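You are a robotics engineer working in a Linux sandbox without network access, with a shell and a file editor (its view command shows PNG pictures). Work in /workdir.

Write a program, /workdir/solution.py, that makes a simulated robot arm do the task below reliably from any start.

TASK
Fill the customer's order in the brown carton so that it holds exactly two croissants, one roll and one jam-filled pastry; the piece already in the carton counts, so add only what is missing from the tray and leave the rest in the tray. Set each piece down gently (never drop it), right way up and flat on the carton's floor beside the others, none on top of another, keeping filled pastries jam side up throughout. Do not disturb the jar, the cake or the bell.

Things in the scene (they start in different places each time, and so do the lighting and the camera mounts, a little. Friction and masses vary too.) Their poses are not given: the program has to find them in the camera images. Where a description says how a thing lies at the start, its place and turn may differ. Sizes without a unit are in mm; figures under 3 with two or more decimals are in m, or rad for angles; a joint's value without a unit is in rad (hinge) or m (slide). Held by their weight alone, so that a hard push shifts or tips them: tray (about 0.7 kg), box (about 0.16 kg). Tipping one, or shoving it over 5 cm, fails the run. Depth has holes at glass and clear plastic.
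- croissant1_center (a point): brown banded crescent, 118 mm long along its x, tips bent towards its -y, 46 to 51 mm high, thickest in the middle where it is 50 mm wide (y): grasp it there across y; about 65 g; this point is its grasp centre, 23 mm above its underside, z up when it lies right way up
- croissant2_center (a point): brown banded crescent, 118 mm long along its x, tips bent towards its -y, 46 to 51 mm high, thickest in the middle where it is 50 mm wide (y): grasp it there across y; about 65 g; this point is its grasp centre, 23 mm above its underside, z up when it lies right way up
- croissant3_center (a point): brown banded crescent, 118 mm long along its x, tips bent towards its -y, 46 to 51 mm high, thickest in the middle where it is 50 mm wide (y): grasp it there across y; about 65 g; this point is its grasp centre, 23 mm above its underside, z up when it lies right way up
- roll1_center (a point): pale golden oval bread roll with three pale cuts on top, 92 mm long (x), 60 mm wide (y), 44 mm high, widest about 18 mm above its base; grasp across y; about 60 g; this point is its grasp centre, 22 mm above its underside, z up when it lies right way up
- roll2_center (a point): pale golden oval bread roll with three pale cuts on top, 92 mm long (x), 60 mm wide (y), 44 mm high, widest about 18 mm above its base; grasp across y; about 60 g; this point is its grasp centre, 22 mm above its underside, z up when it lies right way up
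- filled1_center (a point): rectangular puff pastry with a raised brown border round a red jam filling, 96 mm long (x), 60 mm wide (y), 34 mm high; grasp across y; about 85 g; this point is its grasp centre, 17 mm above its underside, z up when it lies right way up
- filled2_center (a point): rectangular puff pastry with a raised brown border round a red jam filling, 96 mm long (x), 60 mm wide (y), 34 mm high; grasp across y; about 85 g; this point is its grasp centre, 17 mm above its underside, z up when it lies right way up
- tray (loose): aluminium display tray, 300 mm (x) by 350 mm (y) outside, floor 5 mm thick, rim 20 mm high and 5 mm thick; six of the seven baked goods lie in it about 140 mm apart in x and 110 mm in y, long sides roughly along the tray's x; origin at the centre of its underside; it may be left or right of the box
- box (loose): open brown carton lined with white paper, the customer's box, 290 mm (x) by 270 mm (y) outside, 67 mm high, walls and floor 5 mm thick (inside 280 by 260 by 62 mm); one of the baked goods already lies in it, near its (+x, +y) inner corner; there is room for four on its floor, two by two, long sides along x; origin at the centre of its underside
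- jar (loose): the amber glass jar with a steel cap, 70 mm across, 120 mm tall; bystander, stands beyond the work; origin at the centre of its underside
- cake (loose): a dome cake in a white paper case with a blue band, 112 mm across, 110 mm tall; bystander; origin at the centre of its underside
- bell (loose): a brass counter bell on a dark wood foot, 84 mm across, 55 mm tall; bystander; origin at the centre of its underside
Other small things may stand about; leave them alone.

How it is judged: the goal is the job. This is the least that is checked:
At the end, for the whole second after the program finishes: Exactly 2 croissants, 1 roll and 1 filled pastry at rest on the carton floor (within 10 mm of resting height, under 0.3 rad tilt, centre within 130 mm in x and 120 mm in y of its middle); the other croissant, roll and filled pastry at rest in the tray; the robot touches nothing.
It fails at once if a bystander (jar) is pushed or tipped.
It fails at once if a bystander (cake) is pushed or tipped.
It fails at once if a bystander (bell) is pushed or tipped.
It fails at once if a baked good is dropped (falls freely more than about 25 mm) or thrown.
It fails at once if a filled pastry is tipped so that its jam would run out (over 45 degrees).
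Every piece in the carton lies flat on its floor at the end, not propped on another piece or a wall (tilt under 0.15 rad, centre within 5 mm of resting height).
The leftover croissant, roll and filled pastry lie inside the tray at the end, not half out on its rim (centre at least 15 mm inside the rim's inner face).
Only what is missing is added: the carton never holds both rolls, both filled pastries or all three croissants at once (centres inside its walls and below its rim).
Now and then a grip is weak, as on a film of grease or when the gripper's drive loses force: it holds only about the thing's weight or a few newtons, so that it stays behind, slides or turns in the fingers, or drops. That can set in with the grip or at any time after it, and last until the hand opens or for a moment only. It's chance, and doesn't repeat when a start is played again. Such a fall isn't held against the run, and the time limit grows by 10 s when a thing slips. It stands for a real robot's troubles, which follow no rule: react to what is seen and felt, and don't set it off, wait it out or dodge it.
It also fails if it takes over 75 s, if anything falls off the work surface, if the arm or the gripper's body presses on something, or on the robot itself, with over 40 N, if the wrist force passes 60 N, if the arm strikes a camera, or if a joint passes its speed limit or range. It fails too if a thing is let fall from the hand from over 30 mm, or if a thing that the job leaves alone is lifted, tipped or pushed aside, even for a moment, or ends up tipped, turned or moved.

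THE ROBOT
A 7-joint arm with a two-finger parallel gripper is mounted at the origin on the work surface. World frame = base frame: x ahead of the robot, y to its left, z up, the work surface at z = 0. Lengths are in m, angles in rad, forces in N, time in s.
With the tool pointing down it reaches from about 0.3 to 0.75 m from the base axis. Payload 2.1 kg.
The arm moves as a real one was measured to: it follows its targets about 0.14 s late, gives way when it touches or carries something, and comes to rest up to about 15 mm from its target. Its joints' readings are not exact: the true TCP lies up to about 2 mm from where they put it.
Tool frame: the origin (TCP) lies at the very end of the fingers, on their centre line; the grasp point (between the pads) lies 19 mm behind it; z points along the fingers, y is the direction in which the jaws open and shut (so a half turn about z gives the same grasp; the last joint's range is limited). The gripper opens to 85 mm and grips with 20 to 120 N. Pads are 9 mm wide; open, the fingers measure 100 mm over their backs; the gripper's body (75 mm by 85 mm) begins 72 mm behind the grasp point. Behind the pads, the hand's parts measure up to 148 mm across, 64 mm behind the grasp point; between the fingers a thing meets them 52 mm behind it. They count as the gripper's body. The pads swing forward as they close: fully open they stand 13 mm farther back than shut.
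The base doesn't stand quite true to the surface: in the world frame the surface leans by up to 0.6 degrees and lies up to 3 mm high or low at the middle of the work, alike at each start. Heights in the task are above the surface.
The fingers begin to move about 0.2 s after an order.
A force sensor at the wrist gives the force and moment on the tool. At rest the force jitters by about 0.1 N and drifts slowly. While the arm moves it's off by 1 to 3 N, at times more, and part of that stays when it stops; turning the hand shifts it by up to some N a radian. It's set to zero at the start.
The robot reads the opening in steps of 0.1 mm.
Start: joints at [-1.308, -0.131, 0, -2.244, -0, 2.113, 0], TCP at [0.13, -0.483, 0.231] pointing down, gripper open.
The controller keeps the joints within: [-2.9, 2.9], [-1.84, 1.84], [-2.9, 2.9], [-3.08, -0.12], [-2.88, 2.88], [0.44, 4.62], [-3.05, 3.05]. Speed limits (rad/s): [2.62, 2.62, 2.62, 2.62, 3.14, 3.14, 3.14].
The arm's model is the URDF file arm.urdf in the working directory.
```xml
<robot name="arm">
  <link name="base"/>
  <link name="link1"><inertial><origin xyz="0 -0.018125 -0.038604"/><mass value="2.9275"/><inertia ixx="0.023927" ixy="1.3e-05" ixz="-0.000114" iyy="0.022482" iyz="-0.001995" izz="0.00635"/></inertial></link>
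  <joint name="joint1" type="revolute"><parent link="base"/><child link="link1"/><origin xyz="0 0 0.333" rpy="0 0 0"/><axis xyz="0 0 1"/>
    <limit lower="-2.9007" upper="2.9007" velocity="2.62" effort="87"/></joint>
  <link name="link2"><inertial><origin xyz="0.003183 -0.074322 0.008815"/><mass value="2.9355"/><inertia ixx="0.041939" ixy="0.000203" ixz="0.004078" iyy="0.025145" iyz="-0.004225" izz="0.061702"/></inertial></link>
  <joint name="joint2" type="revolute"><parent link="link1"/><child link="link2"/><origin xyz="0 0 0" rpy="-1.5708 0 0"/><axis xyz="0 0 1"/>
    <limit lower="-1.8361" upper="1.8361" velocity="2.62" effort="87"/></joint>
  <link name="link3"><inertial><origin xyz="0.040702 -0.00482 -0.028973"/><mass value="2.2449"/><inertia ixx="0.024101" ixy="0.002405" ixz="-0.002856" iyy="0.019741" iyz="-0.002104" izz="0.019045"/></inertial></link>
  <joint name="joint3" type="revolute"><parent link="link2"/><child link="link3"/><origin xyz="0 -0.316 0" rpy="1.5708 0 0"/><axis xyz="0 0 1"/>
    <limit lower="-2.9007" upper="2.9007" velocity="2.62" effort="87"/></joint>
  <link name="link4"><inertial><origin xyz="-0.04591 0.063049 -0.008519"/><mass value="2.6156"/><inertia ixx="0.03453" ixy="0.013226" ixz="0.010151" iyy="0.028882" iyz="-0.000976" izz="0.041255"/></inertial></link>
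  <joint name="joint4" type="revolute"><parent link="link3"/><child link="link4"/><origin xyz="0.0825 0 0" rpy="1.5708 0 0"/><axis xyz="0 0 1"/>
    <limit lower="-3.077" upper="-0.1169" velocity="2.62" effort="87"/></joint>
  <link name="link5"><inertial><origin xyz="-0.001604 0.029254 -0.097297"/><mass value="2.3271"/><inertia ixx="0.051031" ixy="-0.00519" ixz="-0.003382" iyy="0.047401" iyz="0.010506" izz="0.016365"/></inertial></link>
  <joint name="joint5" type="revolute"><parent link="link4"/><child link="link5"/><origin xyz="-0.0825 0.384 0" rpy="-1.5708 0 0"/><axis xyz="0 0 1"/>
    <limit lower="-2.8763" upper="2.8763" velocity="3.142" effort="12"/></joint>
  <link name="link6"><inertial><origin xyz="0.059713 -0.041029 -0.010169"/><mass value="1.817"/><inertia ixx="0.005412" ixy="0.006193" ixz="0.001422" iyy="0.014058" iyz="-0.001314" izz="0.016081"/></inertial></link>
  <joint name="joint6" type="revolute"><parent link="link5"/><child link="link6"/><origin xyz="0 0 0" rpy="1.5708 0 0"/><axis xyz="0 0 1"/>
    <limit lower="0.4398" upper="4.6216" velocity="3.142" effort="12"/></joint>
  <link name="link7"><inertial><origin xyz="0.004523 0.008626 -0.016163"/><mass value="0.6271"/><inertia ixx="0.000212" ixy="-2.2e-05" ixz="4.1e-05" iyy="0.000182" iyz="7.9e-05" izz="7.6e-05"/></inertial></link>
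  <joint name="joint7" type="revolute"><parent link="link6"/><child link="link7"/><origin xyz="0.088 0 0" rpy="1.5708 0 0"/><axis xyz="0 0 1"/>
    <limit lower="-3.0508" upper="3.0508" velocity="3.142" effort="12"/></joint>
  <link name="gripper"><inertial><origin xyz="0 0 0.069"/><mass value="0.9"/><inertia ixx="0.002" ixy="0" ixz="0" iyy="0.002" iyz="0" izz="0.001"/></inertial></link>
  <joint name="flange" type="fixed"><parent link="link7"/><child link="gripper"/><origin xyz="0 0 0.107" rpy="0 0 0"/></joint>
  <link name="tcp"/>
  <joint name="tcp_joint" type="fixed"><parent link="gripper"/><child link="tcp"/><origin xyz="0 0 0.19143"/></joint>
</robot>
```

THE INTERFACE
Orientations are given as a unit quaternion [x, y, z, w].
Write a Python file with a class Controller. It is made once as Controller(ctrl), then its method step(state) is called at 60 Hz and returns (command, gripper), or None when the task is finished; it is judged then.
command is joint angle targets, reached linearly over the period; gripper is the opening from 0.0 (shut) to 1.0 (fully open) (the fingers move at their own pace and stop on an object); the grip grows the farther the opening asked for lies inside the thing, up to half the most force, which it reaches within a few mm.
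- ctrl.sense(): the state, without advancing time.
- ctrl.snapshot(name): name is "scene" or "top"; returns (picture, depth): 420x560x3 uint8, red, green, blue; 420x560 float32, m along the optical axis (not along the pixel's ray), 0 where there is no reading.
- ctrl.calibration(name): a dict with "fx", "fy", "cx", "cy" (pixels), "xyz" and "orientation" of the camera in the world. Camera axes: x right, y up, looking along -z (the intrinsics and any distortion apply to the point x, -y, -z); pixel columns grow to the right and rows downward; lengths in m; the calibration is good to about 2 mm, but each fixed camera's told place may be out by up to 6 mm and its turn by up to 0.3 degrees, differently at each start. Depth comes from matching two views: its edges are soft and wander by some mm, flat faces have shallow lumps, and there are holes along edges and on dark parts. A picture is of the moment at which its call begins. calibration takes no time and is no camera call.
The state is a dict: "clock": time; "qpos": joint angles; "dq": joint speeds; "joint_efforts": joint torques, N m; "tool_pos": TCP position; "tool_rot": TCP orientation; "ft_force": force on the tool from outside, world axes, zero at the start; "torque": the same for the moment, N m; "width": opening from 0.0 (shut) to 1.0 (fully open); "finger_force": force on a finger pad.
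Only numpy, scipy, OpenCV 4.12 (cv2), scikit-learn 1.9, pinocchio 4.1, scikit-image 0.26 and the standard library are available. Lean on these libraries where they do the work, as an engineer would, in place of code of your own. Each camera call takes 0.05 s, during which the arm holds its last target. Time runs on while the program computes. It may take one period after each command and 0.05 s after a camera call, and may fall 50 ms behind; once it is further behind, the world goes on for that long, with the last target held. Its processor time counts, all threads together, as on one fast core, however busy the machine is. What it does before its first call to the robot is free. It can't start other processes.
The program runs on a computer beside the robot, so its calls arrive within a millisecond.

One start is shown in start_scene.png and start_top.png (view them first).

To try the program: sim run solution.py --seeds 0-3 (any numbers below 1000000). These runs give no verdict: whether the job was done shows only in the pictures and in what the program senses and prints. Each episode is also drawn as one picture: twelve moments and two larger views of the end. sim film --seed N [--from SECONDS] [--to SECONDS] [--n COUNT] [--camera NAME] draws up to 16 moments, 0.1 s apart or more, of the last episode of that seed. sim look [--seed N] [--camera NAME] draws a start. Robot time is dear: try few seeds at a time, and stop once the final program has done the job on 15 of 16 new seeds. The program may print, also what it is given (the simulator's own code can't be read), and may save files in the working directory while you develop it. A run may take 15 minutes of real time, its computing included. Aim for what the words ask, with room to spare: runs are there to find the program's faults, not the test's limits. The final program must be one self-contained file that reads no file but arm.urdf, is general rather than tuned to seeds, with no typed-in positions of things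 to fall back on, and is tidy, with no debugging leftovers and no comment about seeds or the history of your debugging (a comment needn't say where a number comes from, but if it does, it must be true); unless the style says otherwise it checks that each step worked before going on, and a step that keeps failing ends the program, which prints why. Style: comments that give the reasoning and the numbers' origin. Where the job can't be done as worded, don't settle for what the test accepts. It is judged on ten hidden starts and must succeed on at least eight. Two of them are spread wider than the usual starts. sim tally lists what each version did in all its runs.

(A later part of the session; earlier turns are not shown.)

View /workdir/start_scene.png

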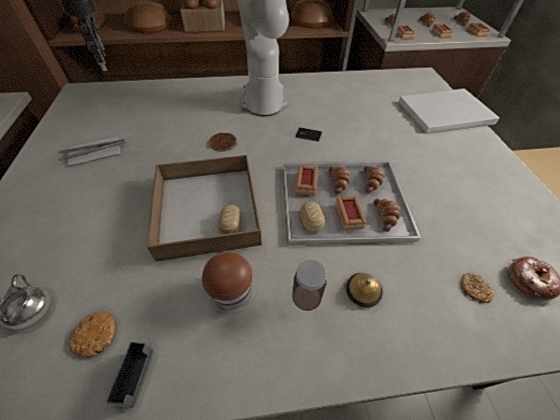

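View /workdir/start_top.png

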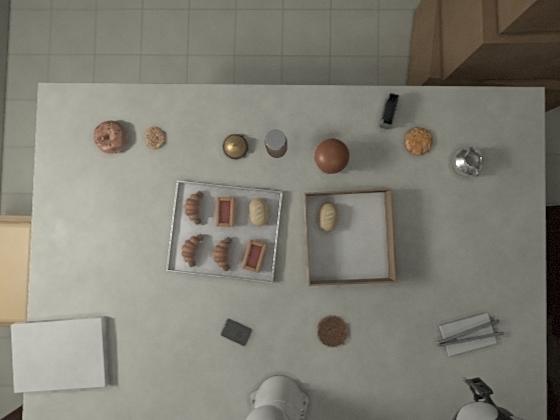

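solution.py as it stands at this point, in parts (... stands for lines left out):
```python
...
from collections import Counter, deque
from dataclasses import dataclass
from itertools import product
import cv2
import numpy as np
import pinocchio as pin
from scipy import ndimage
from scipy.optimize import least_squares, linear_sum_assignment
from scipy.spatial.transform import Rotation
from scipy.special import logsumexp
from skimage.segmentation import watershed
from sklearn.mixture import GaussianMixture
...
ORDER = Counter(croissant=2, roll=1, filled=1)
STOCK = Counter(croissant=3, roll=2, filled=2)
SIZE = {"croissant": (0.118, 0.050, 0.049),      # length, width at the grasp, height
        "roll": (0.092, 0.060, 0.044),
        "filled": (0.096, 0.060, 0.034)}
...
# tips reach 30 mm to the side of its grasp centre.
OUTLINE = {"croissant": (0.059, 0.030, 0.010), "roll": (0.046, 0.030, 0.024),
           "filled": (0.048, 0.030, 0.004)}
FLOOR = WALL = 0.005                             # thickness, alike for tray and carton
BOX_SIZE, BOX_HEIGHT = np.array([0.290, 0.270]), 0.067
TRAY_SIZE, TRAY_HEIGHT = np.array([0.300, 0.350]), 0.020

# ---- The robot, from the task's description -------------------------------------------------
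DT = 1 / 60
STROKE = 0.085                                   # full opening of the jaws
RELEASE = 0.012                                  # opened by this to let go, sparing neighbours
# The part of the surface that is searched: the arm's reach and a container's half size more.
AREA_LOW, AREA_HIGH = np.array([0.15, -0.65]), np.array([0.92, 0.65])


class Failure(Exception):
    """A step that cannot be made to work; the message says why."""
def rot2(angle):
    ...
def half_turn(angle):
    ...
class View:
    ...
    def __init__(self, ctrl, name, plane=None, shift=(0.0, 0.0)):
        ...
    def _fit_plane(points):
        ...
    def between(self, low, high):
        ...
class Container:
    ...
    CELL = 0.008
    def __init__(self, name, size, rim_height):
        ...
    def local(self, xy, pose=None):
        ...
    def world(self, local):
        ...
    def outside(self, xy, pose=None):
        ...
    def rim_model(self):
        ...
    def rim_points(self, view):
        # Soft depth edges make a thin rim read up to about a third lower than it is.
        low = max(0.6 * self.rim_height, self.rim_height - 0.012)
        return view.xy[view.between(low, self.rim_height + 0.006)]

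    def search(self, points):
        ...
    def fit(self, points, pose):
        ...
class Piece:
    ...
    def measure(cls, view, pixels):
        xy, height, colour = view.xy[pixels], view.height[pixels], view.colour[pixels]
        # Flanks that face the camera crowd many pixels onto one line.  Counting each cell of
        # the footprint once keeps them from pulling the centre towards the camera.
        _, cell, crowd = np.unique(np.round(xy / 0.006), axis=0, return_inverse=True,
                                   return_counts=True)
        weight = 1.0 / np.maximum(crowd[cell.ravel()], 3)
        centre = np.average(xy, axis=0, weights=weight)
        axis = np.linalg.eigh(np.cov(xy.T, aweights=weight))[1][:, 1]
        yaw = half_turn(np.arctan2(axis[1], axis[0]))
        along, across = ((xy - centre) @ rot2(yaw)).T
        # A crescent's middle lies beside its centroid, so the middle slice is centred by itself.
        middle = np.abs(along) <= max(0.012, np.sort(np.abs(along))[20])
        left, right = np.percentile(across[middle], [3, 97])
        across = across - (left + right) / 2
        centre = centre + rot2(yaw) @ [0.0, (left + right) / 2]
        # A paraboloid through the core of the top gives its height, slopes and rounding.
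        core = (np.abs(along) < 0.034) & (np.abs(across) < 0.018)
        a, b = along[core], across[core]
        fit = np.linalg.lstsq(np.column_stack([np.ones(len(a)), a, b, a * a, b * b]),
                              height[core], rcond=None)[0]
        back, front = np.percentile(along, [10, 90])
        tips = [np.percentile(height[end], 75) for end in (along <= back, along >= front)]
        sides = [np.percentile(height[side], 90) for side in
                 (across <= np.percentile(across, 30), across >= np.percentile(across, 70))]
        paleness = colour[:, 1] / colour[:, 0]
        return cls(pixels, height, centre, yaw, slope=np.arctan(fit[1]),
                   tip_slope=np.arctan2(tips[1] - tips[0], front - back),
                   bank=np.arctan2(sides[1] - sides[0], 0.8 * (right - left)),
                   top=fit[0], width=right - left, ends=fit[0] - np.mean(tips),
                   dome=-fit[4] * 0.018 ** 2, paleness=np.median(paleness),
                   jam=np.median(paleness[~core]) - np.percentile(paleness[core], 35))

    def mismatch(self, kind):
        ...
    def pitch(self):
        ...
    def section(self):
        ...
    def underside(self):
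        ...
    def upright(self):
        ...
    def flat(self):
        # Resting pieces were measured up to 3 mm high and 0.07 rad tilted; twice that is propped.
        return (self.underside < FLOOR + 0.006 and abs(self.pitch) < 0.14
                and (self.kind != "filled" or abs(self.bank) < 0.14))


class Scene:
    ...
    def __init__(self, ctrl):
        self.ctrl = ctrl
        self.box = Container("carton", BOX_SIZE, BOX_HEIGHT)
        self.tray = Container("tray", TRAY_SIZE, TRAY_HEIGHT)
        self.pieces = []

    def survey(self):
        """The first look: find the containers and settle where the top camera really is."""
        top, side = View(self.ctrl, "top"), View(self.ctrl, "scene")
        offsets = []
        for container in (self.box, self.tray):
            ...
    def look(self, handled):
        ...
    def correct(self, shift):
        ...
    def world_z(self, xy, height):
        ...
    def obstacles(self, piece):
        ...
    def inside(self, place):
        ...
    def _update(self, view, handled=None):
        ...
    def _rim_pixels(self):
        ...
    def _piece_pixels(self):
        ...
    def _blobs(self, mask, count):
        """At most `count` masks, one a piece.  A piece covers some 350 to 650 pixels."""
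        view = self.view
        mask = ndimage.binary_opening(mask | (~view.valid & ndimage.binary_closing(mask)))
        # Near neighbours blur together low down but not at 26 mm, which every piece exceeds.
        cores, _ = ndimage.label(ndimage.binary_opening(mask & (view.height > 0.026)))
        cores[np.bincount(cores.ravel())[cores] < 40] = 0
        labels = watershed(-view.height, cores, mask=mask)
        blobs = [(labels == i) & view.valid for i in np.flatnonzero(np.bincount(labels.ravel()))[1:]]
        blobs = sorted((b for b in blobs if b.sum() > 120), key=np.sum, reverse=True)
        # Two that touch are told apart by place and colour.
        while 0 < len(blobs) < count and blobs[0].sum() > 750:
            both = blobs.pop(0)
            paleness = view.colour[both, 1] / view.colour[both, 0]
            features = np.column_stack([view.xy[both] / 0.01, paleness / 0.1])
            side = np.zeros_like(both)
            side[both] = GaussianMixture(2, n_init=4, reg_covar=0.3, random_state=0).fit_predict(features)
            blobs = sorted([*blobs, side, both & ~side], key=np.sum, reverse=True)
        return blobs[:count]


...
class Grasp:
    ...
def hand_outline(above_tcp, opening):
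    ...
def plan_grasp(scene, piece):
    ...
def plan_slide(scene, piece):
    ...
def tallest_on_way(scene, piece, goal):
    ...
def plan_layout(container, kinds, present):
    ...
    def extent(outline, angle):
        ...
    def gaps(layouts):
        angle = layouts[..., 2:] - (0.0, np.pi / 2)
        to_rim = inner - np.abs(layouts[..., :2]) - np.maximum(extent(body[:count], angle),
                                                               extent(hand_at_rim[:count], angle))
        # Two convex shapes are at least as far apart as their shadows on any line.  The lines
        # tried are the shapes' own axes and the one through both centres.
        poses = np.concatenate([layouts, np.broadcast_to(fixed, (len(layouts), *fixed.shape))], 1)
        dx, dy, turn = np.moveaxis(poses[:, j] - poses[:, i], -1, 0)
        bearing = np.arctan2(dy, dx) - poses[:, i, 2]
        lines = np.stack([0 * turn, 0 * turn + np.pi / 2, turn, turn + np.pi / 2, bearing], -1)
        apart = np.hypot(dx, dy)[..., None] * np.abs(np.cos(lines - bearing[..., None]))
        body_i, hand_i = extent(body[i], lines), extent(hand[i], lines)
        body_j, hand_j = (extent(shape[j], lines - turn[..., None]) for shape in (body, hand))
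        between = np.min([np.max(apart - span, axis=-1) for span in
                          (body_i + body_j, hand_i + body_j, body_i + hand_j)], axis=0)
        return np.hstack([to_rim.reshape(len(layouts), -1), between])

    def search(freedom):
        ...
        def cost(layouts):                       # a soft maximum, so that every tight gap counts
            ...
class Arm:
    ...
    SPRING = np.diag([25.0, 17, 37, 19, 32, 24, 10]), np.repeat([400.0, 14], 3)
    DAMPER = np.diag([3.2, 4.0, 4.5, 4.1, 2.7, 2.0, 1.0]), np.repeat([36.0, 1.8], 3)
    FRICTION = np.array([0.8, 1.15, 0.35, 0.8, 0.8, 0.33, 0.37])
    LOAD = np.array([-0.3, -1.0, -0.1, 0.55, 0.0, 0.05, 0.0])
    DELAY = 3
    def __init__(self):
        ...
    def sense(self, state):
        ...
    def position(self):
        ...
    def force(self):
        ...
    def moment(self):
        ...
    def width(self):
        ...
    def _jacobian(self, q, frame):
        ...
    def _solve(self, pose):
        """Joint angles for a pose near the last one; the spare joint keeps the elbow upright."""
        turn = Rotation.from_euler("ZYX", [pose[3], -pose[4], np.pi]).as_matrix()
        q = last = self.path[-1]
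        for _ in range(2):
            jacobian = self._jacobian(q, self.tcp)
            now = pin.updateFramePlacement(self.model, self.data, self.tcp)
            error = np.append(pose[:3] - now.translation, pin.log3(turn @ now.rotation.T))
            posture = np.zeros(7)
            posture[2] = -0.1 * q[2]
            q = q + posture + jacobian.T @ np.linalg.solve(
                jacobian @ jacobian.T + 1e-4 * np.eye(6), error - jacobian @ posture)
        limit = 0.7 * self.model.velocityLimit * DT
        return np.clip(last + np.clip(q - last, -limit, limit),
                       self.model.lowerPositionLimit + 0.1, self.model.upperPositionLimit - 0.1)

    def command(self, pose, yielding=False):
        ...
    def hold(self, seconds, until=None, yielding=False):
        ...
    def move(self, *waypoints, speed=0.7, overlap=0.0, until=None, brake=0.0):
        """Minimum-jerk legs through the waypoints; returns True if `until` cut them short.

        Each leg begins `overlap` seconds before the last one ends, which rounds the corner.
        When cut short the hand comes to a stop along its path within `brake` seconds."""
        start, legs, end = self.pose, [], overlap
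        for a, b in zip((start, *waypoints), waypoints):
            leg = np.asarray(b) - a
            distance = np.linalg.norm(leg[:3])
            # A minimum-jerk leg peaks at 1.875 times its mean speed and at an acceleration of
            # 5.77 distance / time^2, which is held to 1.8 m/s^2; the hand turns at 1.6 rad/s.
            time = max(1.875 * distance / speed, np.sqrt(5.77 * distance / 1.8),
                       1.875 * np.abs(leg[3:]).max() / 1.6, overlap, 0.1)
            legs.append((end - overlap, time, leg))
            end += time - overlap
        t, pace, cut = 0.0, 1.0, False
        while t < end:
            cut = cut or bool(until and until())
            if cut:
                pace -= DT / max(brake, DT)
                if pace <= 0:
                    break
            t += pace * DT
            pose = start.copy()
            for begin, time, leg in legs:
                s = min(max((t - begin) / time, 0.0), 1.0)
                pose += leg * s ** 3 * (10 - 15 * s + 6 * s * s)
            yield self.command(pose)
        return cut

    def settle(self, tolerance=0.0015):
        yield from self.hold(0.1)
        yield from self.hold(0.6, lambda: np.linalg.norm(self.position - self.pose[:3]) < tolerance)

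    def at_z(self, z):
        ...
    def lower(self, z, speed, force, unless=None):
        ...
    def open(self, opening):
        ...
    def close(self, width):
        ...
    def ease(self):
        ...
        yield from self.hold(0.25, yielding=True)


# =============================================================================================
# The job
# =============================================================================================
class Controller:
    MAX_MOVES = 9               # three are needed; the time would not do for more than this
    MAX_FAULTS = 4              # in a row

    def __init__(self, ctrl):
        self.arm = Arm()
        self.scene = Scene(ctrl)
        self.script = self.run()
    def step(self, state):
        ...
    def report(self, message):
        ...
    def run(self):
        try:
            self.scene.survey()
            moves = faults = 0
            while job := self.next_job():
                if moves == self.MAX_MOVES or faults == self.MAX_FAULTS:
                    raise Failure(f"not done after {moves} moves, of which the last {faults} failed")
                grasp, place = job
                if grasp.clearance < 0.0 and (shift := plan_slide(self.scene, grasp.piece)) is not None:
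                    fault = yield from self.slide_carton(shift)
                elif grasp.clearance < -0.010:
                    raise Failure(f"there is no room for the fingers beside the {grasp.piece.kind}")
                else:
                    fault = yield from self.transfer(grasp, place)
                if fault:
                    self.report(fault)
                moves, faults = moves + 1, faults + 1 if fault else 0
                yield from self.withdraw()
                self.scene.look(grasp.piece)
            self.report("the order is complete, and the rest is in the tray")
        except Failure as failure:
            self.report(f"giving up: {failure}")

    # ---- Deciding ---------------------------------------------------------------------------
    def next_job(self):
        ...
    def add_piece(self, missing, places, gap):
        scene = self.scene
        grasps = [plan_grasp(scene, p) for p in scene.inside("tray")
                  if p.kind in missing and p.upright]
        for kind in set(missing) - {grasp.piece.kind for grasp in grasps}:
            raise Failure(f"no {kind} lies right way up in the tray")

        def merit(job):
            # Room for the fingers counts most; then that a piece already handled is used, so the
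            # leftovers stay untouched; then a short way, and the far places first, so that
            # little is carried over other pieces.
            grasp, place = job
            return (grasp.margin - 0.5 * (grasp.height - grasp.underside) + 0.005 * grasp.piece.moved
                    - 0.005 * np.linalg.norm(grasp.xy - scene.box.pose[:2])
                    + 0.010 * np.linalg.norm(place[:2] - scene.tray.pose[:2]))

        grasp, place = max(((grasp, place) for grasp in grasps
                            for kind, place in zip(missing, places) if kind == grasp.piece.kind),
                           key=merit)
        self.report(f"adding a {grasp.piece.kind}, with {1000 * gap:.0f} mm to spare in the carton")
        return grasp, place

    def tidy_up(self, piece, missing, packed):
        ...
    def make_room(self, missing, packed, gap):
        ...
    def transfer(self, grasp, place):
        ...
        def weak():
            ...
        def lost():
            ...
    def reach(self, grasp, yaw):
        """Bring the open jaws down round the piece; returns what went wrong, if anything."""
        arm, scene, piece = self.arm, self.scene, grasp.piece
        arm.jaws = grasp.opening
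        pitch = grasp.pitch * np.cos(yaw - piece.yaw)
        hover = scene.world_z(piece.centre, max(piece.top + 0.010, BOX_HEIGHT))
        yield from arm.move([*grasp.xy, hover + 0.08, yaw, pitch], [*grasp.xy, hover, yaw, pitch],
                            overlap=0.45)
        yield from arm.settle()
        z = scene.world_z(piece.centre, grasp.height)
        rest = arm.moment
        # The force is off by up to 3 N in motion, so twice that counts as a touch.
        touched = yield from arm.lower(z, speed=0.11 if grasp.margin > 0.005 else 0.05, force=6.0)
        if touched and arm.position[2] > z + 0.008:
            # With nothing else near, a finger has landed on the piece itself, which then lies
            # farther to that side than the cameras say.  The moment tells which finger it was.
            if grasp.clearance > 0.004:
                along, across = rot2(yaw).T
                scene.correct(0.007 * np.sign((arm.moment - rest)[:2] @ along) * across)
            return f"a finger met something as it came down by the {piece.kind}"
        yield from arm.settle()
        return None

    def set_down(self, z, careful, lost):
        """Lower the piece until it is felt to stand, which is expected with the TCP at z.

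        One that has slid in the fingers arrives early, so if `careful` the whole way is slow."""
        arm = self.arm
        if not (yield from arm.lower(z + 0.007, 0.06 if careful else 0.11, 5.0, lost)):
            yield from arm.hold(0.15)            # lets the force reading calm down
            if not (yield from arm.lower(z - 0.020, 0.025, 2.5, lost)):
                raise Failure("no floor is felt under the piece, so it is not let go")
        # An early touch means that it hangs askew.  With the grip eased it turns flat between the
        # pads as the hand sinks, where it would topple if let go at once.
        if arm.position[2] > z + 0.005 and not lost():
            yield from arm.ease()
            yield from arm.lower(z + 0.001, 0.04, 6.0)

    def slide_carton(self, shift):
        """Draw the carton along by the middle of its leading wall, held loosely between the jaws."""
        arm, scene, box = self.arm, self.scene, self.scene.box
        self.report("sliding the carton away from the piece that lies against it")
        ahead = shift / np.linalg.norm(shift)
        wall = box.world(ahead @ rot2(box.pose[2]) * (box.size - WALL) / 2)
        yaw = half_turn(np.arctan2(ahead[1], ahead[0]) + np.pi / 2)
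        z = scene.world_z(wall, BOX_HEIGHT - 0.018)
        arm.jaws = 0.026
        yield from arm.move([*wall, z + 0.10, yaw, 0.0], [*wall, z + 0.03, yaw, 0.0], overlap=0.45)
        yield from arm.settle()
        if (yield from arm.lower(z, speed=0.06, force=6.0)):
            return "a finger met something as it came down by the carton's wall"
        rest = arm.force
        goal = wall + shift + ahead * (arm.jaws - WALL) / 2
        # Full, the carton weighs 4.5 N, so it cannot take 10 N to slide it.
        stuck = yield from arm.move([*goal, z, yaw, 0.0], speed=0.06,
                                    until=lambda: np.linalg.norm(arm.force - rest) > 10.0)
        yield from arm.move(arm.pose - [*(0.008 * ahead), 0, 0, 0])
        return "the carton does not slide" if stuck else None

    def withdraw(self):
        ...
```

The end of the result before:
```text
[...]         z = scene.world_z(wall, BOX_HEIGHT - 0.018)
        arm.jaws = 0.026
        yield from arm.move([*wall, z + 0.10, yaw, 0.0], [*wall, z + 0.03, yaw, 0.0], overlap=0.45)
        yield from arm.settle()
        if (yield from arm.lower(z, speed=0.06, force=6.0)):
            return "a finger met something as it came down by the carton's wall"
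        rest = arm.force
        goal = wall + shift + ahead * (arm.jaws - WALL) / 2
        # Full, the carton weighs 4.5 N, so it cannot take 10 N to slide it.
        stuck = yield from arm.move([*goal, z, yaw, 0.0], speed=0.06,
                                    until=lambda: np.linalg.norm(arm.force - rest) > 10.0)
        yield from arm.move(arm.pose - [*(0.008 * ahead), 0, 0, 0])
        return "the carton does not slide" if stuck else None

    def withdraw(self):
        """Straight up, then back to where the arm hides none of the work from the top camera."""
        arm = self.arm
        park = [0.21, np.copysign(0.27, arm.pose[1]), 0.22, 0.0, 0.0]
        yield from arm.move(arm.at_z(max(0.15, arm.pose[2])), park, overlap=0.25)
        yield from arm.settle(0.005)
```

```bash
cd /workdir; python - <<'E'
s=open('solution.py').read()
def rep(a,b):
    global s
    assert s.count(a)==1,a
    s=s.replace(a,b)
rep('''        t, pace, cut = 0.0, 1.0, False
''','''        t, pace, allowed, cut = 0.0, 1.0, 1.0, False
''')
rep('''            t += pace * DT
''','''            step = min(pace, allowed)
            t += step * DT
''')
rep('''            yield self.command(pose)
        return cut
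''','''            yield self.command(pose)
            # Near full reach the elbow has to move fast.  Slowing the whole motion to half the
            # joints' speed limits keeps the hand on its path.
            share = np.max(np.abs(self.path[-1] - self.path[-2]) / (self.model.velocityLimit * DT))
            allowed = np.clip(0.5 * step / max(share, 1e-6), 0.1, step + 0.05)
        return cut
''')
rep('''        q = last = self.path[-1]
''','''        # Drawn in, if need be, so that the elbow never straightens.  The wrist is level with the
        # shoulder when the TCP is 35 mm up, and stands 88 mm nearer to the base (arm.urdf).
        farthest = 0.088 + np.sqrt((REACH - 0.088) ** 2 - (pose[2] - 0.035) ** 2)
        goal = np.append(pose[:2] * min(1.0, farthest / np.linalg.norm(pose[:2])), pose[2])
        q = last = self.path[-1]
''')
rep('np.append(pose[:3] - now.translation','np.append(goal - now.translation')
rep('''RELEASE = 0.012 ''','''REACH = 0.790                                    # tool down; by arm.urdf 0.807 when stretched
RELEASE = 0.012 ''')
rep('# ---- The robot, from the task\'s description -------------------------------------------------','# ---- The robot ------------------------------------------------------------------------------')
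rep('''        return np.hstack([to_rim.reshape(len(layouts), -1), between])''','''        to_reach = REACH - np.linalg.norm(container.world(layouts[..., :2]), axis=-1)
        return np.hstack([to_rim.reshape(len(layouts), -1), between, to_reach])''')
rep('''        ahead = shift / np.linalg.norm(shift)
''','''        ahead = shift / np.linalg.norm(shift)
''')
rep('''        arm.jaws = 0.026
''','''        if np.linalg.norm(wall + shift) > REACH:
            raise Failure("the carton's far wall is out of reach")
        arm.jaws = 0.026
''')
rep('''        # Flanks that face the camera crowd many pixels onto one line.  Counting each cell of
        # the footprint once keeps them from pulling the centre towards the camera.''','''        # Flanks that face the camera crowd many pixels onto one line.  Sharing out the weight in
        # crowded cells of the footprint keeps them from pulling the centre towards the camera.''')
rep('''        # Soft depth edges make a thin rim read up to about a third lower than it is.
''','''        # Soft depth edges make a thin rim read several mm lower than it is.
''')
rep('''        return blobs[:count]''','''        return [b for b in blobs if b.sum() > 120][:count]''')
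rep('''        for kind in set(missing) - {grasp.piece.kind for grasp in grasps}:
            raise Failure(f"no {kind} lies right way up in the tray")
''','''        if lacking := set(missing) - {grasp.piece.kind for grasp in grasps}:
            raise Failure(f"no {lacking.pop()} lies right way up in the tray")
''')
rep('''                grasp, place = job
                if grasp.clearance < 0.0 and (shift := plan_slide(self.scene, grasp.piece)) is not None:
                    fault = yield from self.slide_carton(shift)
                elif grasp.clearance < -0.010:
''','''                grasp, place = job
                shift = plan_slide(self.scene, grasp.piece) if grasp.clearance < 0.0 else None
                if shift is not None:
                    fault = yield from self.slide_carton(shift)
                elif grasp.clearance < -0.010:   # anything less bad is tried, slowly and by feel
''')
rep("three are needed; the time would not do for more than this","three are needed; the time limit leaves no room for more")
open('solution.py','w').write(s)
E
sed -i 's/(.3,.75/(.36,.6,.75/' dev/armsim2.py; OMP_NUM_THREADS=1 python dev/armsim2.py; sed -n 300,480p solution.py; awk 'length>100' solution.py
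```

```bash
cd /workdir; sed -n 480,665p solution.py
```

```text
[-0.5 -0.2  0.  -2.8  0.   2.6 -0.5]
0.36 [1.5 0.6 1.2] max 5.6 end 5.6 v 0.55
[-0.5  0.4  0.  -2.  -0.   2.4 -0.5]
0.6 [1.  0.5 1.3] max 5.6 end 5.6 v 0.56
[-0.5  0.8  0.  -1.2 -0.   2.1 -0.5]
0.75 [0.8 0.7 1.1] max 6.8 end 5.2 v 0.60
[-0.5  1.   0.  -1.  -0.   2.  -0.5]
0.78 [0.6 0.9 1.3] max 14.3 end 3.5 v 0.65
[-0.5  1.   0.  -0.9 -0.   1.9 -0.5]
0.8 [15.3 13.3 13.4] max 19.6 end 13.4 v 0.63
[-0.5  1.   0.  -0.9 -0.   1.9 -0.5]
0.82 [35.5 33.4 33.3] max 39.5 end 33.3 v 0.79

    def obstacles(self, piece):
        """Points (x, y, height) of all that stands up, other than `piece`.

        The thin rims read too low and too broad, so their known shapes stand in for them."""
        view = self.view
        seen = view.between(FLOOR + 0.009, 0.15)
        seen &= ~ndimage.binary_dilation(piece.pixels, iterations=2) & ~self._rim_pixels()
        return np.vstack([np.column_stack([view.xy[seen], view.height[seen]]),
                          self.box.rim_model(), self.tray.rim_model()])

    def inside(self, place):
        return [p for p in self.pieces if p.place == place]

    def _update(self, view, handled=None):
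        self.view = view
        for container in (self.box, self.tray):
            container.pose = container.fit(container.rim_points(view), container.pose)
        free = self._piece_pixels()
        # Pieces that have not moved keep their pixels, which sets apart one that has come to
        # lie against or on them.
        kept = []
        for piece in self.pieces:
            change = (view.height[piece.pixels] - piece.heights)[view.valid[piece.pixels]]
            if (piece is not handled and np.sum(np.abs(change) < 0.008) > 80
                    and np.mean(change < -0.008) < 0.06):
                kept.append(piece)
                before = np.zeros_like(view.height)
                before[piece.pixels] = piece.heights
                before = cv2.dilate(before, np.ones((3, 3)))
                free &= ~((before > 0) & (view.height < before + 0.008))
        kinds = list((STOCK - Counter(p.kind for p in kept)).elements())
        found = [Piece.measure(view, blob) for blob in self._blobs(free, len(kinds))]
        if found:
            cost = [[piece.mismatch(kind) for kind in kinds] for piece in found]
            for i, j in zip(*linear_sum_assignment(cost)):
                found[i].kind = kinds[j]
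                found[i].moved = view is not self.first and not any(
                    not old.moved and old.kind == kinds[j]
                    and np.linalg.norm(old.centre - found[i].centre) < 0.006 for old in self.pieces)
                kept.append(found[i])
        self.pieces = kept
        for piece in kept:
            # 20 mm from the rim's centre line leaves the 15 mm from its face that is asked for.
            piece.place = ("carton" if self.box.outside(piece.centre) < 0 else
                           "tray" if self.tray.outside(piece.centre) < -0.020 else "astray")

    def _rim_pixels(self):
        """The rims, with the 10 mm to each side over which their depth is smeared."""
        view = self.view
        return np.any([(np.abs(c.outside(view.xy)) < 0.010) & (view.height < c.rim_height + 0.007)
                       for c in (self.box, self.tray)], axis=0)

    def _piece_pixels(self):
        """All that stands out in the containers, or is new outside them."""
        view = self.view
        within = (self.box.outside(view.xy) < 0) | (self.tray.outside(view.xy) < 0)
        new = self.first.valid & (view.height > self.first.height + 0.010)
        return view.between(FLOOR + 0.009, 0.14) & (within | new) & ~self._rim_pixels()

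    def _blobs(self, mask, count):
        """At most `count` masks, one a piece.  A piece covers some 350 to 650 pixels."""
        view = self.view
        mask = ndimage.binary_opening(mask | (~view.valid & ndimage.binary_closing(mask)))
        # Near neighbours blur together low down but not at 26 mm, which every piece exceeds.
        cores, _ = ndimage.label(ndimage.binary_opening(mask & (view.height > 0.026)))
        cores[np.bincount(cores.ravel())[cores] < 40] = 0
        labels = watershed(-view.height, cores, mask=mask)
        blobs = [(labels == i) & view.valid for i in np.flatnonzero(np.bincount(labels.ravel()))[1:]]
        blobs = sorted((b for b in blobs if b.sum() > 120), key=np.sum, reverse=True)
        # Two that touch are told apart by place and colour.
        while 0 < len(blobs) < count and blobs[0].sum() > 750:
            both = blobs.pop(0)
            paleness = view.colour[both, 1] / view.colour[both, 0]
            features = np.column_stack([view.xy[both] / 0.01, paleness / 0.1])
            side = np.zeros_like(both)
            side[both] = GaussianMixture(2, n_init=4, reg_covar=0.3, random_state=0).fit_predict(features)
            blobs = sorted([*blobs, side, both & ~side], key=np.sum, reverse=True)
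        return [b for b in blobs if b.sum() > 120][:count]


# =============================================================================================
# Planning
# =============================================================================================
@dataclass
class Grasp:
    piece: Piece
    xy: np.ndarray              # of the TCP
    height: float               # of the TCP
    pitch: float
    underside: float            # height of the piece's underside
    opening: float
    clearance: float            # between the hand and other things
    margin: float               # how far the aim may be off, up to what is ample


def hand_outline(above_tcp, opening):
    """Half the hand's size (along the piece, across it) at a height above the TCP.

    Read from pictures of the hand: pads, then their holders, then the linkage, then the body."""
    along = np.interp(above_tcp, [0.022, 0.026, 0.055, 0.062, 0.085, 0.091],
                      [0.005, 0.012, 0.012, 0.020, 0.020, 0.040])
    beyond = np.interp(above_tcp, [0.022, 0.026, 0.055, 0.062], [0.0075, 0.013, 0.013, 0.032])
    return along, opening / 2 + beyond


def plan_grasp(scene, piece):
    """The grasp across the piece's middle that best keeps the hand clear of all else."""
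    width, thickness = piece.section
    points = scene.obstacles(piece)
    points = points[np.linalg.norm(points[:, :2] - piece.centre, axis=1) < 0.12]
    local = np.abs((points[:, :2] - piece.centre) @ rot2(piece.yaw))
    resting = 0.0 if piece.place == "astray" else FLOOR
    underside = resting if piece.flat and piece.place != "astray" else max(piece.underside, resting)
    # A propped piece is taken with the hand tilted to match, so that it is level when carried.
    pitch = 0.0 if piece.flat else np.clip(piece.pitch, -0.5, 0.5)
    xy = piece.centre + rot2(piece.yaw) @ [np.sin(pitch) * (thickness / 2 - 0.005), 0.0]
    # Best is the full opening, with the TCP 5 mm over the underside: the pads then span the
    # piece's widest part.  Less opening gets past a neighbour; 9 mm higher clears the tray's rim.
    options = []
    for lift, opening in product((0.0, 0.009), np.arange(STROKE, width + 0.008, -0.003)):
        height = underside + 0.005 + lift
        above = points[:, 2] - height
        along, across = hand_outline(above, opening)
        gaps = np.maximum(local[:, 0] - along, local[:, 1] - across)[above > 0.002]
        clearance = np.partition(np.append(gaps, [0.1] * 4), 3)[3]   # not for 3 stray pixels
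        margin = min(clearance, (opening - width) / 2 - 0.003, 0.009)
        options.append((margin - 0.5 * lift + 0.01 * opening,
                        Grasp(piece, xy, height, pitch, underside, opening, clearance, margin)))
    return max(options, key=lambda option: option[0])[1]


def plan_slide(scene, piece):
    """How to slide the carton off a piece that has fallen against its outside; None if it can't.

    32 mm makes room for a finger and keeps the carton well within the 50 mm that it may move."""
    box, view = scene.box, scene.view
    if not 0.0 < box.outside(piece.centre) < 0.07:
        return None
    local = box.local(piece.centre)
    axis = np.argmax(np.abs(local) - box.size / 2)
    shift = -0.032 * np.sign(local[axis]) * rot2(box.pose[2])[:, axis]
    xy = view.xy[view.between(0.005, 0.15)]
    # Behind the wall, as the camera sees it, depth is smeared over up to 28 mm (measured).
    in_the_way = (box.outside(xy) > 0.032) & (box.outside(xy - shift) < 0.018)
    if in_the_way.sum() > 15 or np.linalg.norm(box.pose[:2] + shift - scene.box_start) > 0.042:
        return None
    return shift


def tallest_on_way(scene, piece, goal):
    """Height of the tallest thing within the hand's reach as it carries the piece to `goal`."""
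    points = scene.obstacles(piece)
    xy, way = points[:, :2] - piece.centre, goal - piece.centre
    share = np.clip(xy @ way / max(way @ way, 1e-6), 0, 1)
    under = np.linalg.norm(xy - share[:, None] * way, axis=1) < 0.075
    return np.sort(np.append(points[under, 2], [BOX_HEIGHT] * 10))[-10]


def plan_layout(container, kinds, present):
    """Places (x, y, yaw) in a container for the kinds, beside the pieces present.

    Makes the tightest gap as wide as it can be, for the pieces and for the fingers that let
    them go.  Returns the places and that gap."""
    inner = container.size / 2 - WALL
    count = len(kinds)
    everything = kinds + [p.kind for p in present]
    fixed = np.reshape([[*container.local(p.centre), p.yaw - container.pose[2]] for p in present],
                       (-1, 3))
    # Every outline is a rounded rectangle: half length, half width, radius.  The linkage only
    # just passes over the carton's wall, so against a wall the hand counts 9 mm wider.
    body = np.array([OUTLINE[kind] for kind in everything])
    hand = np.array([(*hand_outline(0.040, SIZE[kind][1] + RELEASE), 0.0) for kind in everything])
    hand_at_rim = hand + (0.004, 0.009, 0.0)
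    hand[count:] = body[count:]
    i, j = np.array([(a, b) for a in range(count) for b in range(a + 1, len(everything))],
                    int).reshape(-1, 2).T

    def extent(outline, angle):
        """How far an outline reaches in the directions `angle` from its long axis."""
        length, width, radius = outline.T[..., None]
        """(a, b, c) of the surface z = a x + b y + c; a narrowing band sheds all that lies on it."""
        blobs = [(labels == i) & view.valid for i in np.flatnonzero(np.bincount(labels.ravel()))[1:]]
            side[both] = GaussianMixture(2, n_init=4, reg_covar=0.3, random_state=0).fit_predict(features)
                    raise Failure(f"not done after {moves} moves, of which the last {faults} failed")
            return (grasp.margin - 0.5 * (grasp.height - grasp.underside) + 0.005 * grasp.piece.moved
        """Draw the carton along by the middle of its leading wall, held loosely between the jaws."""
```

```text
        length, width, radius = outline.T[..., None]
        return ((length - radius) * np.abs(np.cos(angle))
                + (width - radius) * np.abs(np.sin(angle)) + radius)

    def gaps(layouts):
        angle = layouts[..., 2:] - (0.0, np.pi / 2)
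        to_rim = inner - np.abs(layouts[..., :2]) - np.maximum(extent(body[:count], angle),
                                                               extent(hand_at_rim[:count], angle))
        # Two convex shapes are at least as far apart as their shadows on any line.  The lines
        # tried are the shapes' own axes and the one through both centres.
        poses = np.concatenate([layouts, np.broadcast_to(fixed, (len(layouts), *fixed.shape))], 1)
        dx, dy, turn = np.moveaxis(poses[:, j] - poses[:, i], -1, 0)
        bearing = np.arctan2(dy, dx) - poses[:, i, 2]
        lines = np.stack([0 * turn, 0 * turn + np.pi / 2, turn, turn + np.pi / 2, bearing], -1)
        apart = np.hypot(dx, dy)[..., None] * np.abs(np.cos(lines - bearing[..., None]))
        body_i, hand_i = extent(body[i], lines), extent(hand[i], lines)
        body_j, hand_j = (extent(shape[j], lines - turn[..., None]) for shape in (body, hand))
        between = np.min([np.max(apart - span, axis=-1) for span in
                          (body_i + body_j, hand_i + body_j, body_i + hand_j)], axis=0)
        to_reach = REACH - np.linalg.norm(container.world(layouts[..., :2]), axis=-1)
        return np.hstack([to_rim.reshape(len(layouts), -1), between, to_reach])

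    def search(freedom):
        """Random layouts, improved by ever smaller random steps while the worst are weeded out."""
        def cost(layouts):                       # a soft maximum, so that every tight gap counts
            return logsumexp(-gaps(layouts) / 0.002, axis=1)

        random = np.random.default_rng(0)
        layouts = random.uniform(-1, 1, (400, count, 3)) * (*(inner - 0.05), freedom * np.pi / 2)
        costs = cost(layouts)
        for step in np.geomspace(0.030, 0.001, 160):
            steps = random.normal(0, step, layouts.shape) * (1, 1, 15 * freedom)
            trial = layouts + steps * (random.random((len(layouts), count, 1)) < 0.5)
            trial_costs = cost(trial)
            better = trial_costs < costs
            layouts[better], costs[better] = trial[better], trial_costs[better]
            best = np.argsort(costs)[:max(40, int(0.985 * len(costs)))]
            layouts, costs = layouts[best], costs[best]
        return gaps(layouts[:1]).min(), layouts[0]

    # Long sides along x is the tidy way.  Only when that is tight, as with a piece lying in the
    # middle, are the others turned to fit round it.
    gap, layout = search(freedom=0)
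    if gap < 0.012:
        gap, layout = max((gap, layout), search(freedom=1), key=lambda found: found[0])
    return [np.append(container.world(p[:2]), container.pose[2] + p[2]) for p in layout], gap


# =============================================================================================
# Moving.  Methods that take time are generators that yield one command a period.
# =============================================================================================
class Arm:
    """Moves the TCP through poses (x, y, z, yaw, pitch), the tool pointing down at pitch 0."""

    # The arm behaves like springs and dampers, one in each joint and a set at the flange, that
    # pull against dry friction and a small steady load.  The numbers (SI) are a rounded
    # least-squares fit to a recorded motion, in which orders took effect 2 to 3 periods late.
    SPRING = np.diag([25.0, 17, 37, 19, 32, 24, 10]), np.repeat([400.0, 14], 3)
    DAMPER = np.diag([3.2, 4.0, 4.5, 4.1, 2.7, 2.0, 1.0]), np.repeat([36.0, 1.8], 3)
    FRICTION = np.array([0.8, 1.15, 0.35, 0.8, 0.8, 0.33, 0.37])
    LOAD = np.array([-0.3, -1.0, -0.1, 0.55, 0.0, 0.05, 0.0])
    DELAY = 3

    def __init__(self):
        self.model = pin.buildModelFromUrdf("arm.urdf")
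        self.data = self.model.createData()
        self.tcp, self.flange = self.model.getFrameId("tcp"), self.model.getFrameId("gripper")
        self.state = None
        self.forces, self.moments = deque(maxlen=3), deque(maxlen=3)
        self.jaws = STROKE                       # the opening asked for
        self.least_grip = 0.0                    # since the jaws last closed

    def sense(self, state):
        if self.state is None:
            self.path = deque([np.array(state["qpos"])] * (self.DELAY + 2), self.DELAY + 2)
            self.trim = np.zeros(7)
            turn = Rotation.from_quat(state["tool_rot"]).as_matrix()
            self.pose = np.array([*state["tool_pos"], np.arctan2(turn[1, 0], turn[0, 0]), 0.0])
        self.state = state
        self.forces.append(state["ft_force"])
        self.moments.append(state["torque"])
        self.least_grip = min(self.least_grip, state["finger_force"])

    @property
    def position(self):
        return np.array(self.state["tool_pos"])

    @property
    def force(self):
        return np.mean(self.forces, axis=0)

    @property
    def moment(self):
        """About the TCP.  The sensor gives it about the flange, 191 mm behind."""
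        lever = Rotation.from_quat(self.state["tool_rot"]).apply([0.0, 0.0, 0.191])
        return np.mean(self.moments, axis=0) - np.cross(lever, self.force)

    @property
    def width(self):
        return self.state["width"] * STROKE

    def _jacobian(self, q, frame):
        return pin.computeFrameJacobian(self.model, self.data, q, frame, pin.LOCAL_WORLD_ALIGNED)

    def _solve(self, pose):
        """Joint angles for a pose near the last one; the spare joint keeps the elbow upright."""
        turn = Rotation.from_euler("ZYX", [pose[3], -pose[4], np.pi]).as_matrix()
        # Drawn in, if need be, so that the elbow never straightens.  The wrist is level with the
        # shoulder when the TCP is 35 mm up, and stands 88 mm nearer to the base (arm.urdf).
        farthest = 0.088 + np.sqrt((REACH - 0.088) ** 2 - (pose[2] - 0.035) ** 2)
        goal = np.append(pose[:2] * min(1.0, farthest / np.linalg.norm(pose[:2])), pose[2])
        q = last = self.path[-1]
        for _ in range(2):
            jacobian = self._jacobian(q, self.tcp)
            now = pin.updateFramePlacement(self.model, self.data, self.tcp)
            error = np.append(goal - now.translation, pin.log3(turn @ now.rotation.T))
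            posture = np.zeros(7)
            posture[2] = -0.1 * q[2]
            q = q + posture + jacobian.T @ np.linalg.solve(
                jacobian @ jacobian.T + 1e-4 * np.eye(6), error - jacobian @ posture)
        limit = 0.7 * self.model.velocityLimit * DT
        return np.clip(last + np.clip(q - last, -limit, limit),
                       self.model.lowerPositionLimit + 0.1, self.model.upperPositionLimit - 0.1)

    def command(self, pose, yielding=False):
        """One period's command.

        Left alone the arm lags and stops up to 15 mm short, more than the 12 mm that the open
        jaws spare on each side of a piece.  So the springs are pre-stretched by the torque that
        the motion needs, and feedback takes out the rest.  When `yielding` the feedback does
        not build up against whatever the hand rests on."""
        self.pose = np.array(pose)
        self.path.append(self._solve(self.pose))
        q, path = self.path[-1], self.path
        speed = (q - path[-2]) / DT
        acceleration = np.clip((q - 2 * path[-2] + path[-3]) / DT ** 2, -8, 8)
        error = path[1] - self.state["qpos"]
        speed_error = (path[1] - path[0]) / DT - self.state["dq"]
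        jacobian = self._jacobian(q, self.flange)
        spring, damper = (joints + jacobian.T * flange @ jacobian
                          for joints, flange in (self.SPRING, self.DAMPER))
        # Only 80 % of the friction is made up for, as too much would make the joints hunt.  The
        # gains stay at about half of those at which the fitted model begins to ring.
        torque = (pin.crba(self.model, self.data, q) @ acceleration + damper @ speed + self.LOAD
                  + 0.8 * self.FRICTION * np.tanh((speed + 5.0 * error) / 0.02))
        if not yielding:
            self.trim = np.clip(self.trim + 3.0 * DT * np.clip(error, -0.005, 0.005), -0.03, 0.03)
        feedback = np.clip(1.2 * error + 0.05 * speed_error, -0.08, 0.08) + self.trim
        return q + np.linalg.solve(spring, torque) + feedback, self.jaws / STROKE

    def hold(self, seconds, until=None, yielding=False):
        """Stay put; returns True as soon as `until` does."""
        for _ in range(round(seconds / DT)):
            if until and until():
                return True
            yield self.command(self.pose, yielding)
        return False

    def move(self, *waypoints, speed=0.7, overlap=0.0, until=None, brake=0.0):
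        """Minimum-jerk legs through the waypoints; returns True if `until` cut them short.

        Each leg begins `overlap` seconds before the last one ends, which rounds the corner.
        When cut short the hand comes to a stop along its path within `brake` seconds."""
        start, legs, end = self.pose, [], overlap
        for a, b in zip((start, *waypoints), waypoints):
            leg = np.asarray(b) - a
            distance = np.linalg.norm(leg[:3])
            # A minimum-jerk leg peaks at 1.875 times its mean speed and at an acceleration of
            # 5.77 distance / time^2, which is held to 1.8 m/s^2; the hand turns at 1.6 rad/s.
            time = max(1.875 * distance / speed, np.sqrt(5.77 * distance / 1.8),
                       1.875 * np.abs(leg[3:]).max() / 1.6, overlap, 0.1)
            legs.append((end - overlap, time, leg))
            end += time - overlap
        t, pace, allowed, cut = 0.0, 1.0, 1.0, False
        while t < end:
            cut = cut or bool(until and until())
            if cut:
                pace -= DT / max(brake, DT)
                if pace <= 0:
                    break
            step = min(pace, allowed)
            t += step * DT
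            pose = start.copy()
            for begin, time, leg in legs:
                s = min(max((t - begin) / time, 0.0), 1.0)
                pose += leg * s ** 3 * (10 - 15 * s + 6 * s * s)
```

```bash
cd /workdir; python - <<'E'
s=open('solution.py').read()
def rep(a,b):
    global s
    assert s.count(a)==1,a
    s=s.replace(a,b)
rep('''        if not (yield from arm.lower(z + 0.007, 0.06 if careful else 0.11, 5.0, lost)):
            yield from arm.hold(0.15)            # lets the force reading calm down
            if not (yield from arm.lower(z - 0.020, 0.025, 2.5, lost)):
                raise Failure("no floor is felt under the piece, so it is not let go")
''','''        early = yield from arm.lower(z + 0.007, 0.06 if careful else 0.11, 5.0, lost)
        # The force is only trusted when creeping, and an unexpected touch has to be a firm one.
        yield from arm.hold(0.15)
        if not (yield from arm.lower(z - 0.020, 0.025, 5.0 if early else 2.5, lost)):
            raise Failure("no floor is felt under the piece, so it is not let go")
''')
rep('''            # farther to that side than the cameras say.  The moment tells which finger it was.
            if grasp.clearance > 0.004:
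                along, across = rot2(yaw).T
                scene.correct(0.007 * np.sign((arm.moment - rest)[:2] @ along) * across)
''','''            # farther to that side than the cameras say.  The moment tells which finger it was:
            # 6 N at 46 mm from the TCP make 0.28 N m.
            along, across = rot2(yaw).T
            moment = (arm.moment - rest)[:2] @ along
            if grasp.clearance > 0.004 and abs(moment) > 0.12:
                scene.correct(0.007 * np.sign(moment) * across)
''')
rep('gains stay at about half of those at which the fitted model begins to ring.','gains are about half of those at which a simulation of this model, made 15 % too stiff\n        # and a period later, began to ring.')
rep('some 350 to 650 pixels','some 380 to 710 pixels')
rep('# Resting pieces were measured up to 3 mm high and 0.07 rad tilted; twice that is propped.','# Pieces lying free read up to 3 mm high and 0.07 rad tilted; twice that means propped.')
rep('weighs 4.5 N','weighs about 4.3 N')
rep('"""(a, b, c) of the surface z = a x + b y + c; a narrowing band sheds all that lies on it."""','"""(a, b, c) of the surface z = a x + b y + c; a narrowing band sheds what lies on it."""')
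rep('[(labels == i) & view.valid for i in np.flatnonzero(np.bincount(labels.ravel()))[1:]]','[(labels == i) & view.valid for i in np.unique(labels[labels > 0])]')
rep('''            side[both] = GaussianMixture(2, n_init=4, reg_covar=0.3, random_state=0).fit_predict(features)
''','''            mixture = GaussianMixture(2, n_init=4, reg_covar=0.3, random_state=0)
            side[both] = mixture.fit_predict(features)
''')
rep('f"not done after {moves} moves, of which the last {faults} failed"','f"not done after {moves} moves; the last {faults} failed"')
rep('''            return (grasp.margin - 0.5 * (grasp.height - grasp.underside) + 0.005 * grasp.piece.moved
''','''            return (grasp.margin - 0.5 * (grasp.height - grasp.underside)
                    + 0.005 * grasp.piece.moved
''')
rep('by the middle of its leading wall, held loosely between the jaws.','by the middle of its leading wall, loose between the jaws.')
rep('''            self.report("the order is complete, and the rest is in the tray")
''','''            self.report("the order is complete, and the rest is in the tray")
            for piece in self.scene.inside("tray"):
                if piece.moved and not piece.upright:
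                    self.report(f"a {piece.kind} that fell lies overturned in the tray")
''')
rep('''    # Long sides along x is the tidy way.  Only when that is tight, as with a piece lying in the
    # middle, are the others turned to fit round it.''','''    # Long sides along x is the tidy way.  Only when that leaves under 12 mm, three times the
    # usual error of a placing, are the pieces turned to fit round one that lies in the middle.''')
rep('''        self.pieces = []

''','''        self.pieces = []
        self.first = self.view = None            # the first top view and the latest
        self.shift = None                        # correction of the top camera's x, y
        self.surface = None                      # (a, b, c) of z = a x + b y + c in the world
        self.box_start = None

''')
open('solution.py','w').write(s)
E
sim run solution.py --seeds 119 & sim run solution.py --seeds 141 > /tmp/b; wait; cat /tmp/b; sim run solution.py --seeds 116 & sim run solution.py --seeds 125 >/tmp/b; wait; cat /tmp/b
```

```text
seed 119: ran (37.73 s, 1.68 s of it while the program computed)
  peaks (forces smoothed over 0.04 s; joint_speed as a share of its limit): {'wrist_N': 5.7, 'joint_speed': 0.58}
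  printed:
      0.0 s: adding a croissant, with 6 mm to spare in the carton
     12.7 s: adding a croissant, with 7 mm to spare in the carton
     25.2 s: adding a roll, with 7 mm to spare in the carton
     36.2 s: the order is complete, and the rest is in the tray
seed 119 drawn, picture: /workdir/pics/film_86_119.png
1 run
seed 141: ran (35.47 s, 1.53 s of it while the program computed)
  peaks (forces smoothed over 0.04 s; joint_speed as a share of its limit): {'wrist_N': 8.79, 'joint_speed': 0.54}
  printed:
      0.0 s: adding a croissant, with 10 mm to spare in the carton
     12.2 s: adding a roll, with 10 mm to spare in the carton
     23.9 s: adding a croissant, with 12 mm to spare in the carton
     33.9 s: the order is complete, and the rest is in the tray
seed 141 drawn, picture: /workdir/pics/film_85_141.png
1 run
seed 116: ran (35.37 s, 1.72 s of it while the program computed)
  peaks (forces smoothed over 0.04 s; joint_speed as a share of its limit): {'wrist_N': 5.76, 'joint_speed': 0.59}
  printed:
      0.0 s: adding a croissant, with 22 mm to spare in the carton
     12.0 s: adding a filled, with 22 mm to spare in the carton
     23.1 s: adding a roll, with 22 mm to spare in the carton
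     33.9 s: the order is complete, and the rest is in the tray
seed 116 drawn, picture: /workdir/pics/film_87_116.png
1 run
seed 125: ran (35.25 s, 2.15 s of it while the program computed)
  peaks (forces smoothed over 0.04 s; joint_speed as a share of its limit): {'wrist_N': 9.41, 'joint_speed': 0.55}
  printed:
      0.0 s: adding a roll, with 8 mm to spare in the carton
     12.7 s: adding a croissant, with 10 mm to spare in the carton
     23.1 s: adding a croissant, with 13 mm to spare in the carton
     33.8 s: the order is complete, and the rest is in the tray
seed 125 drawn, picture: /workdir/pics/film_88_125.png
1 run
```

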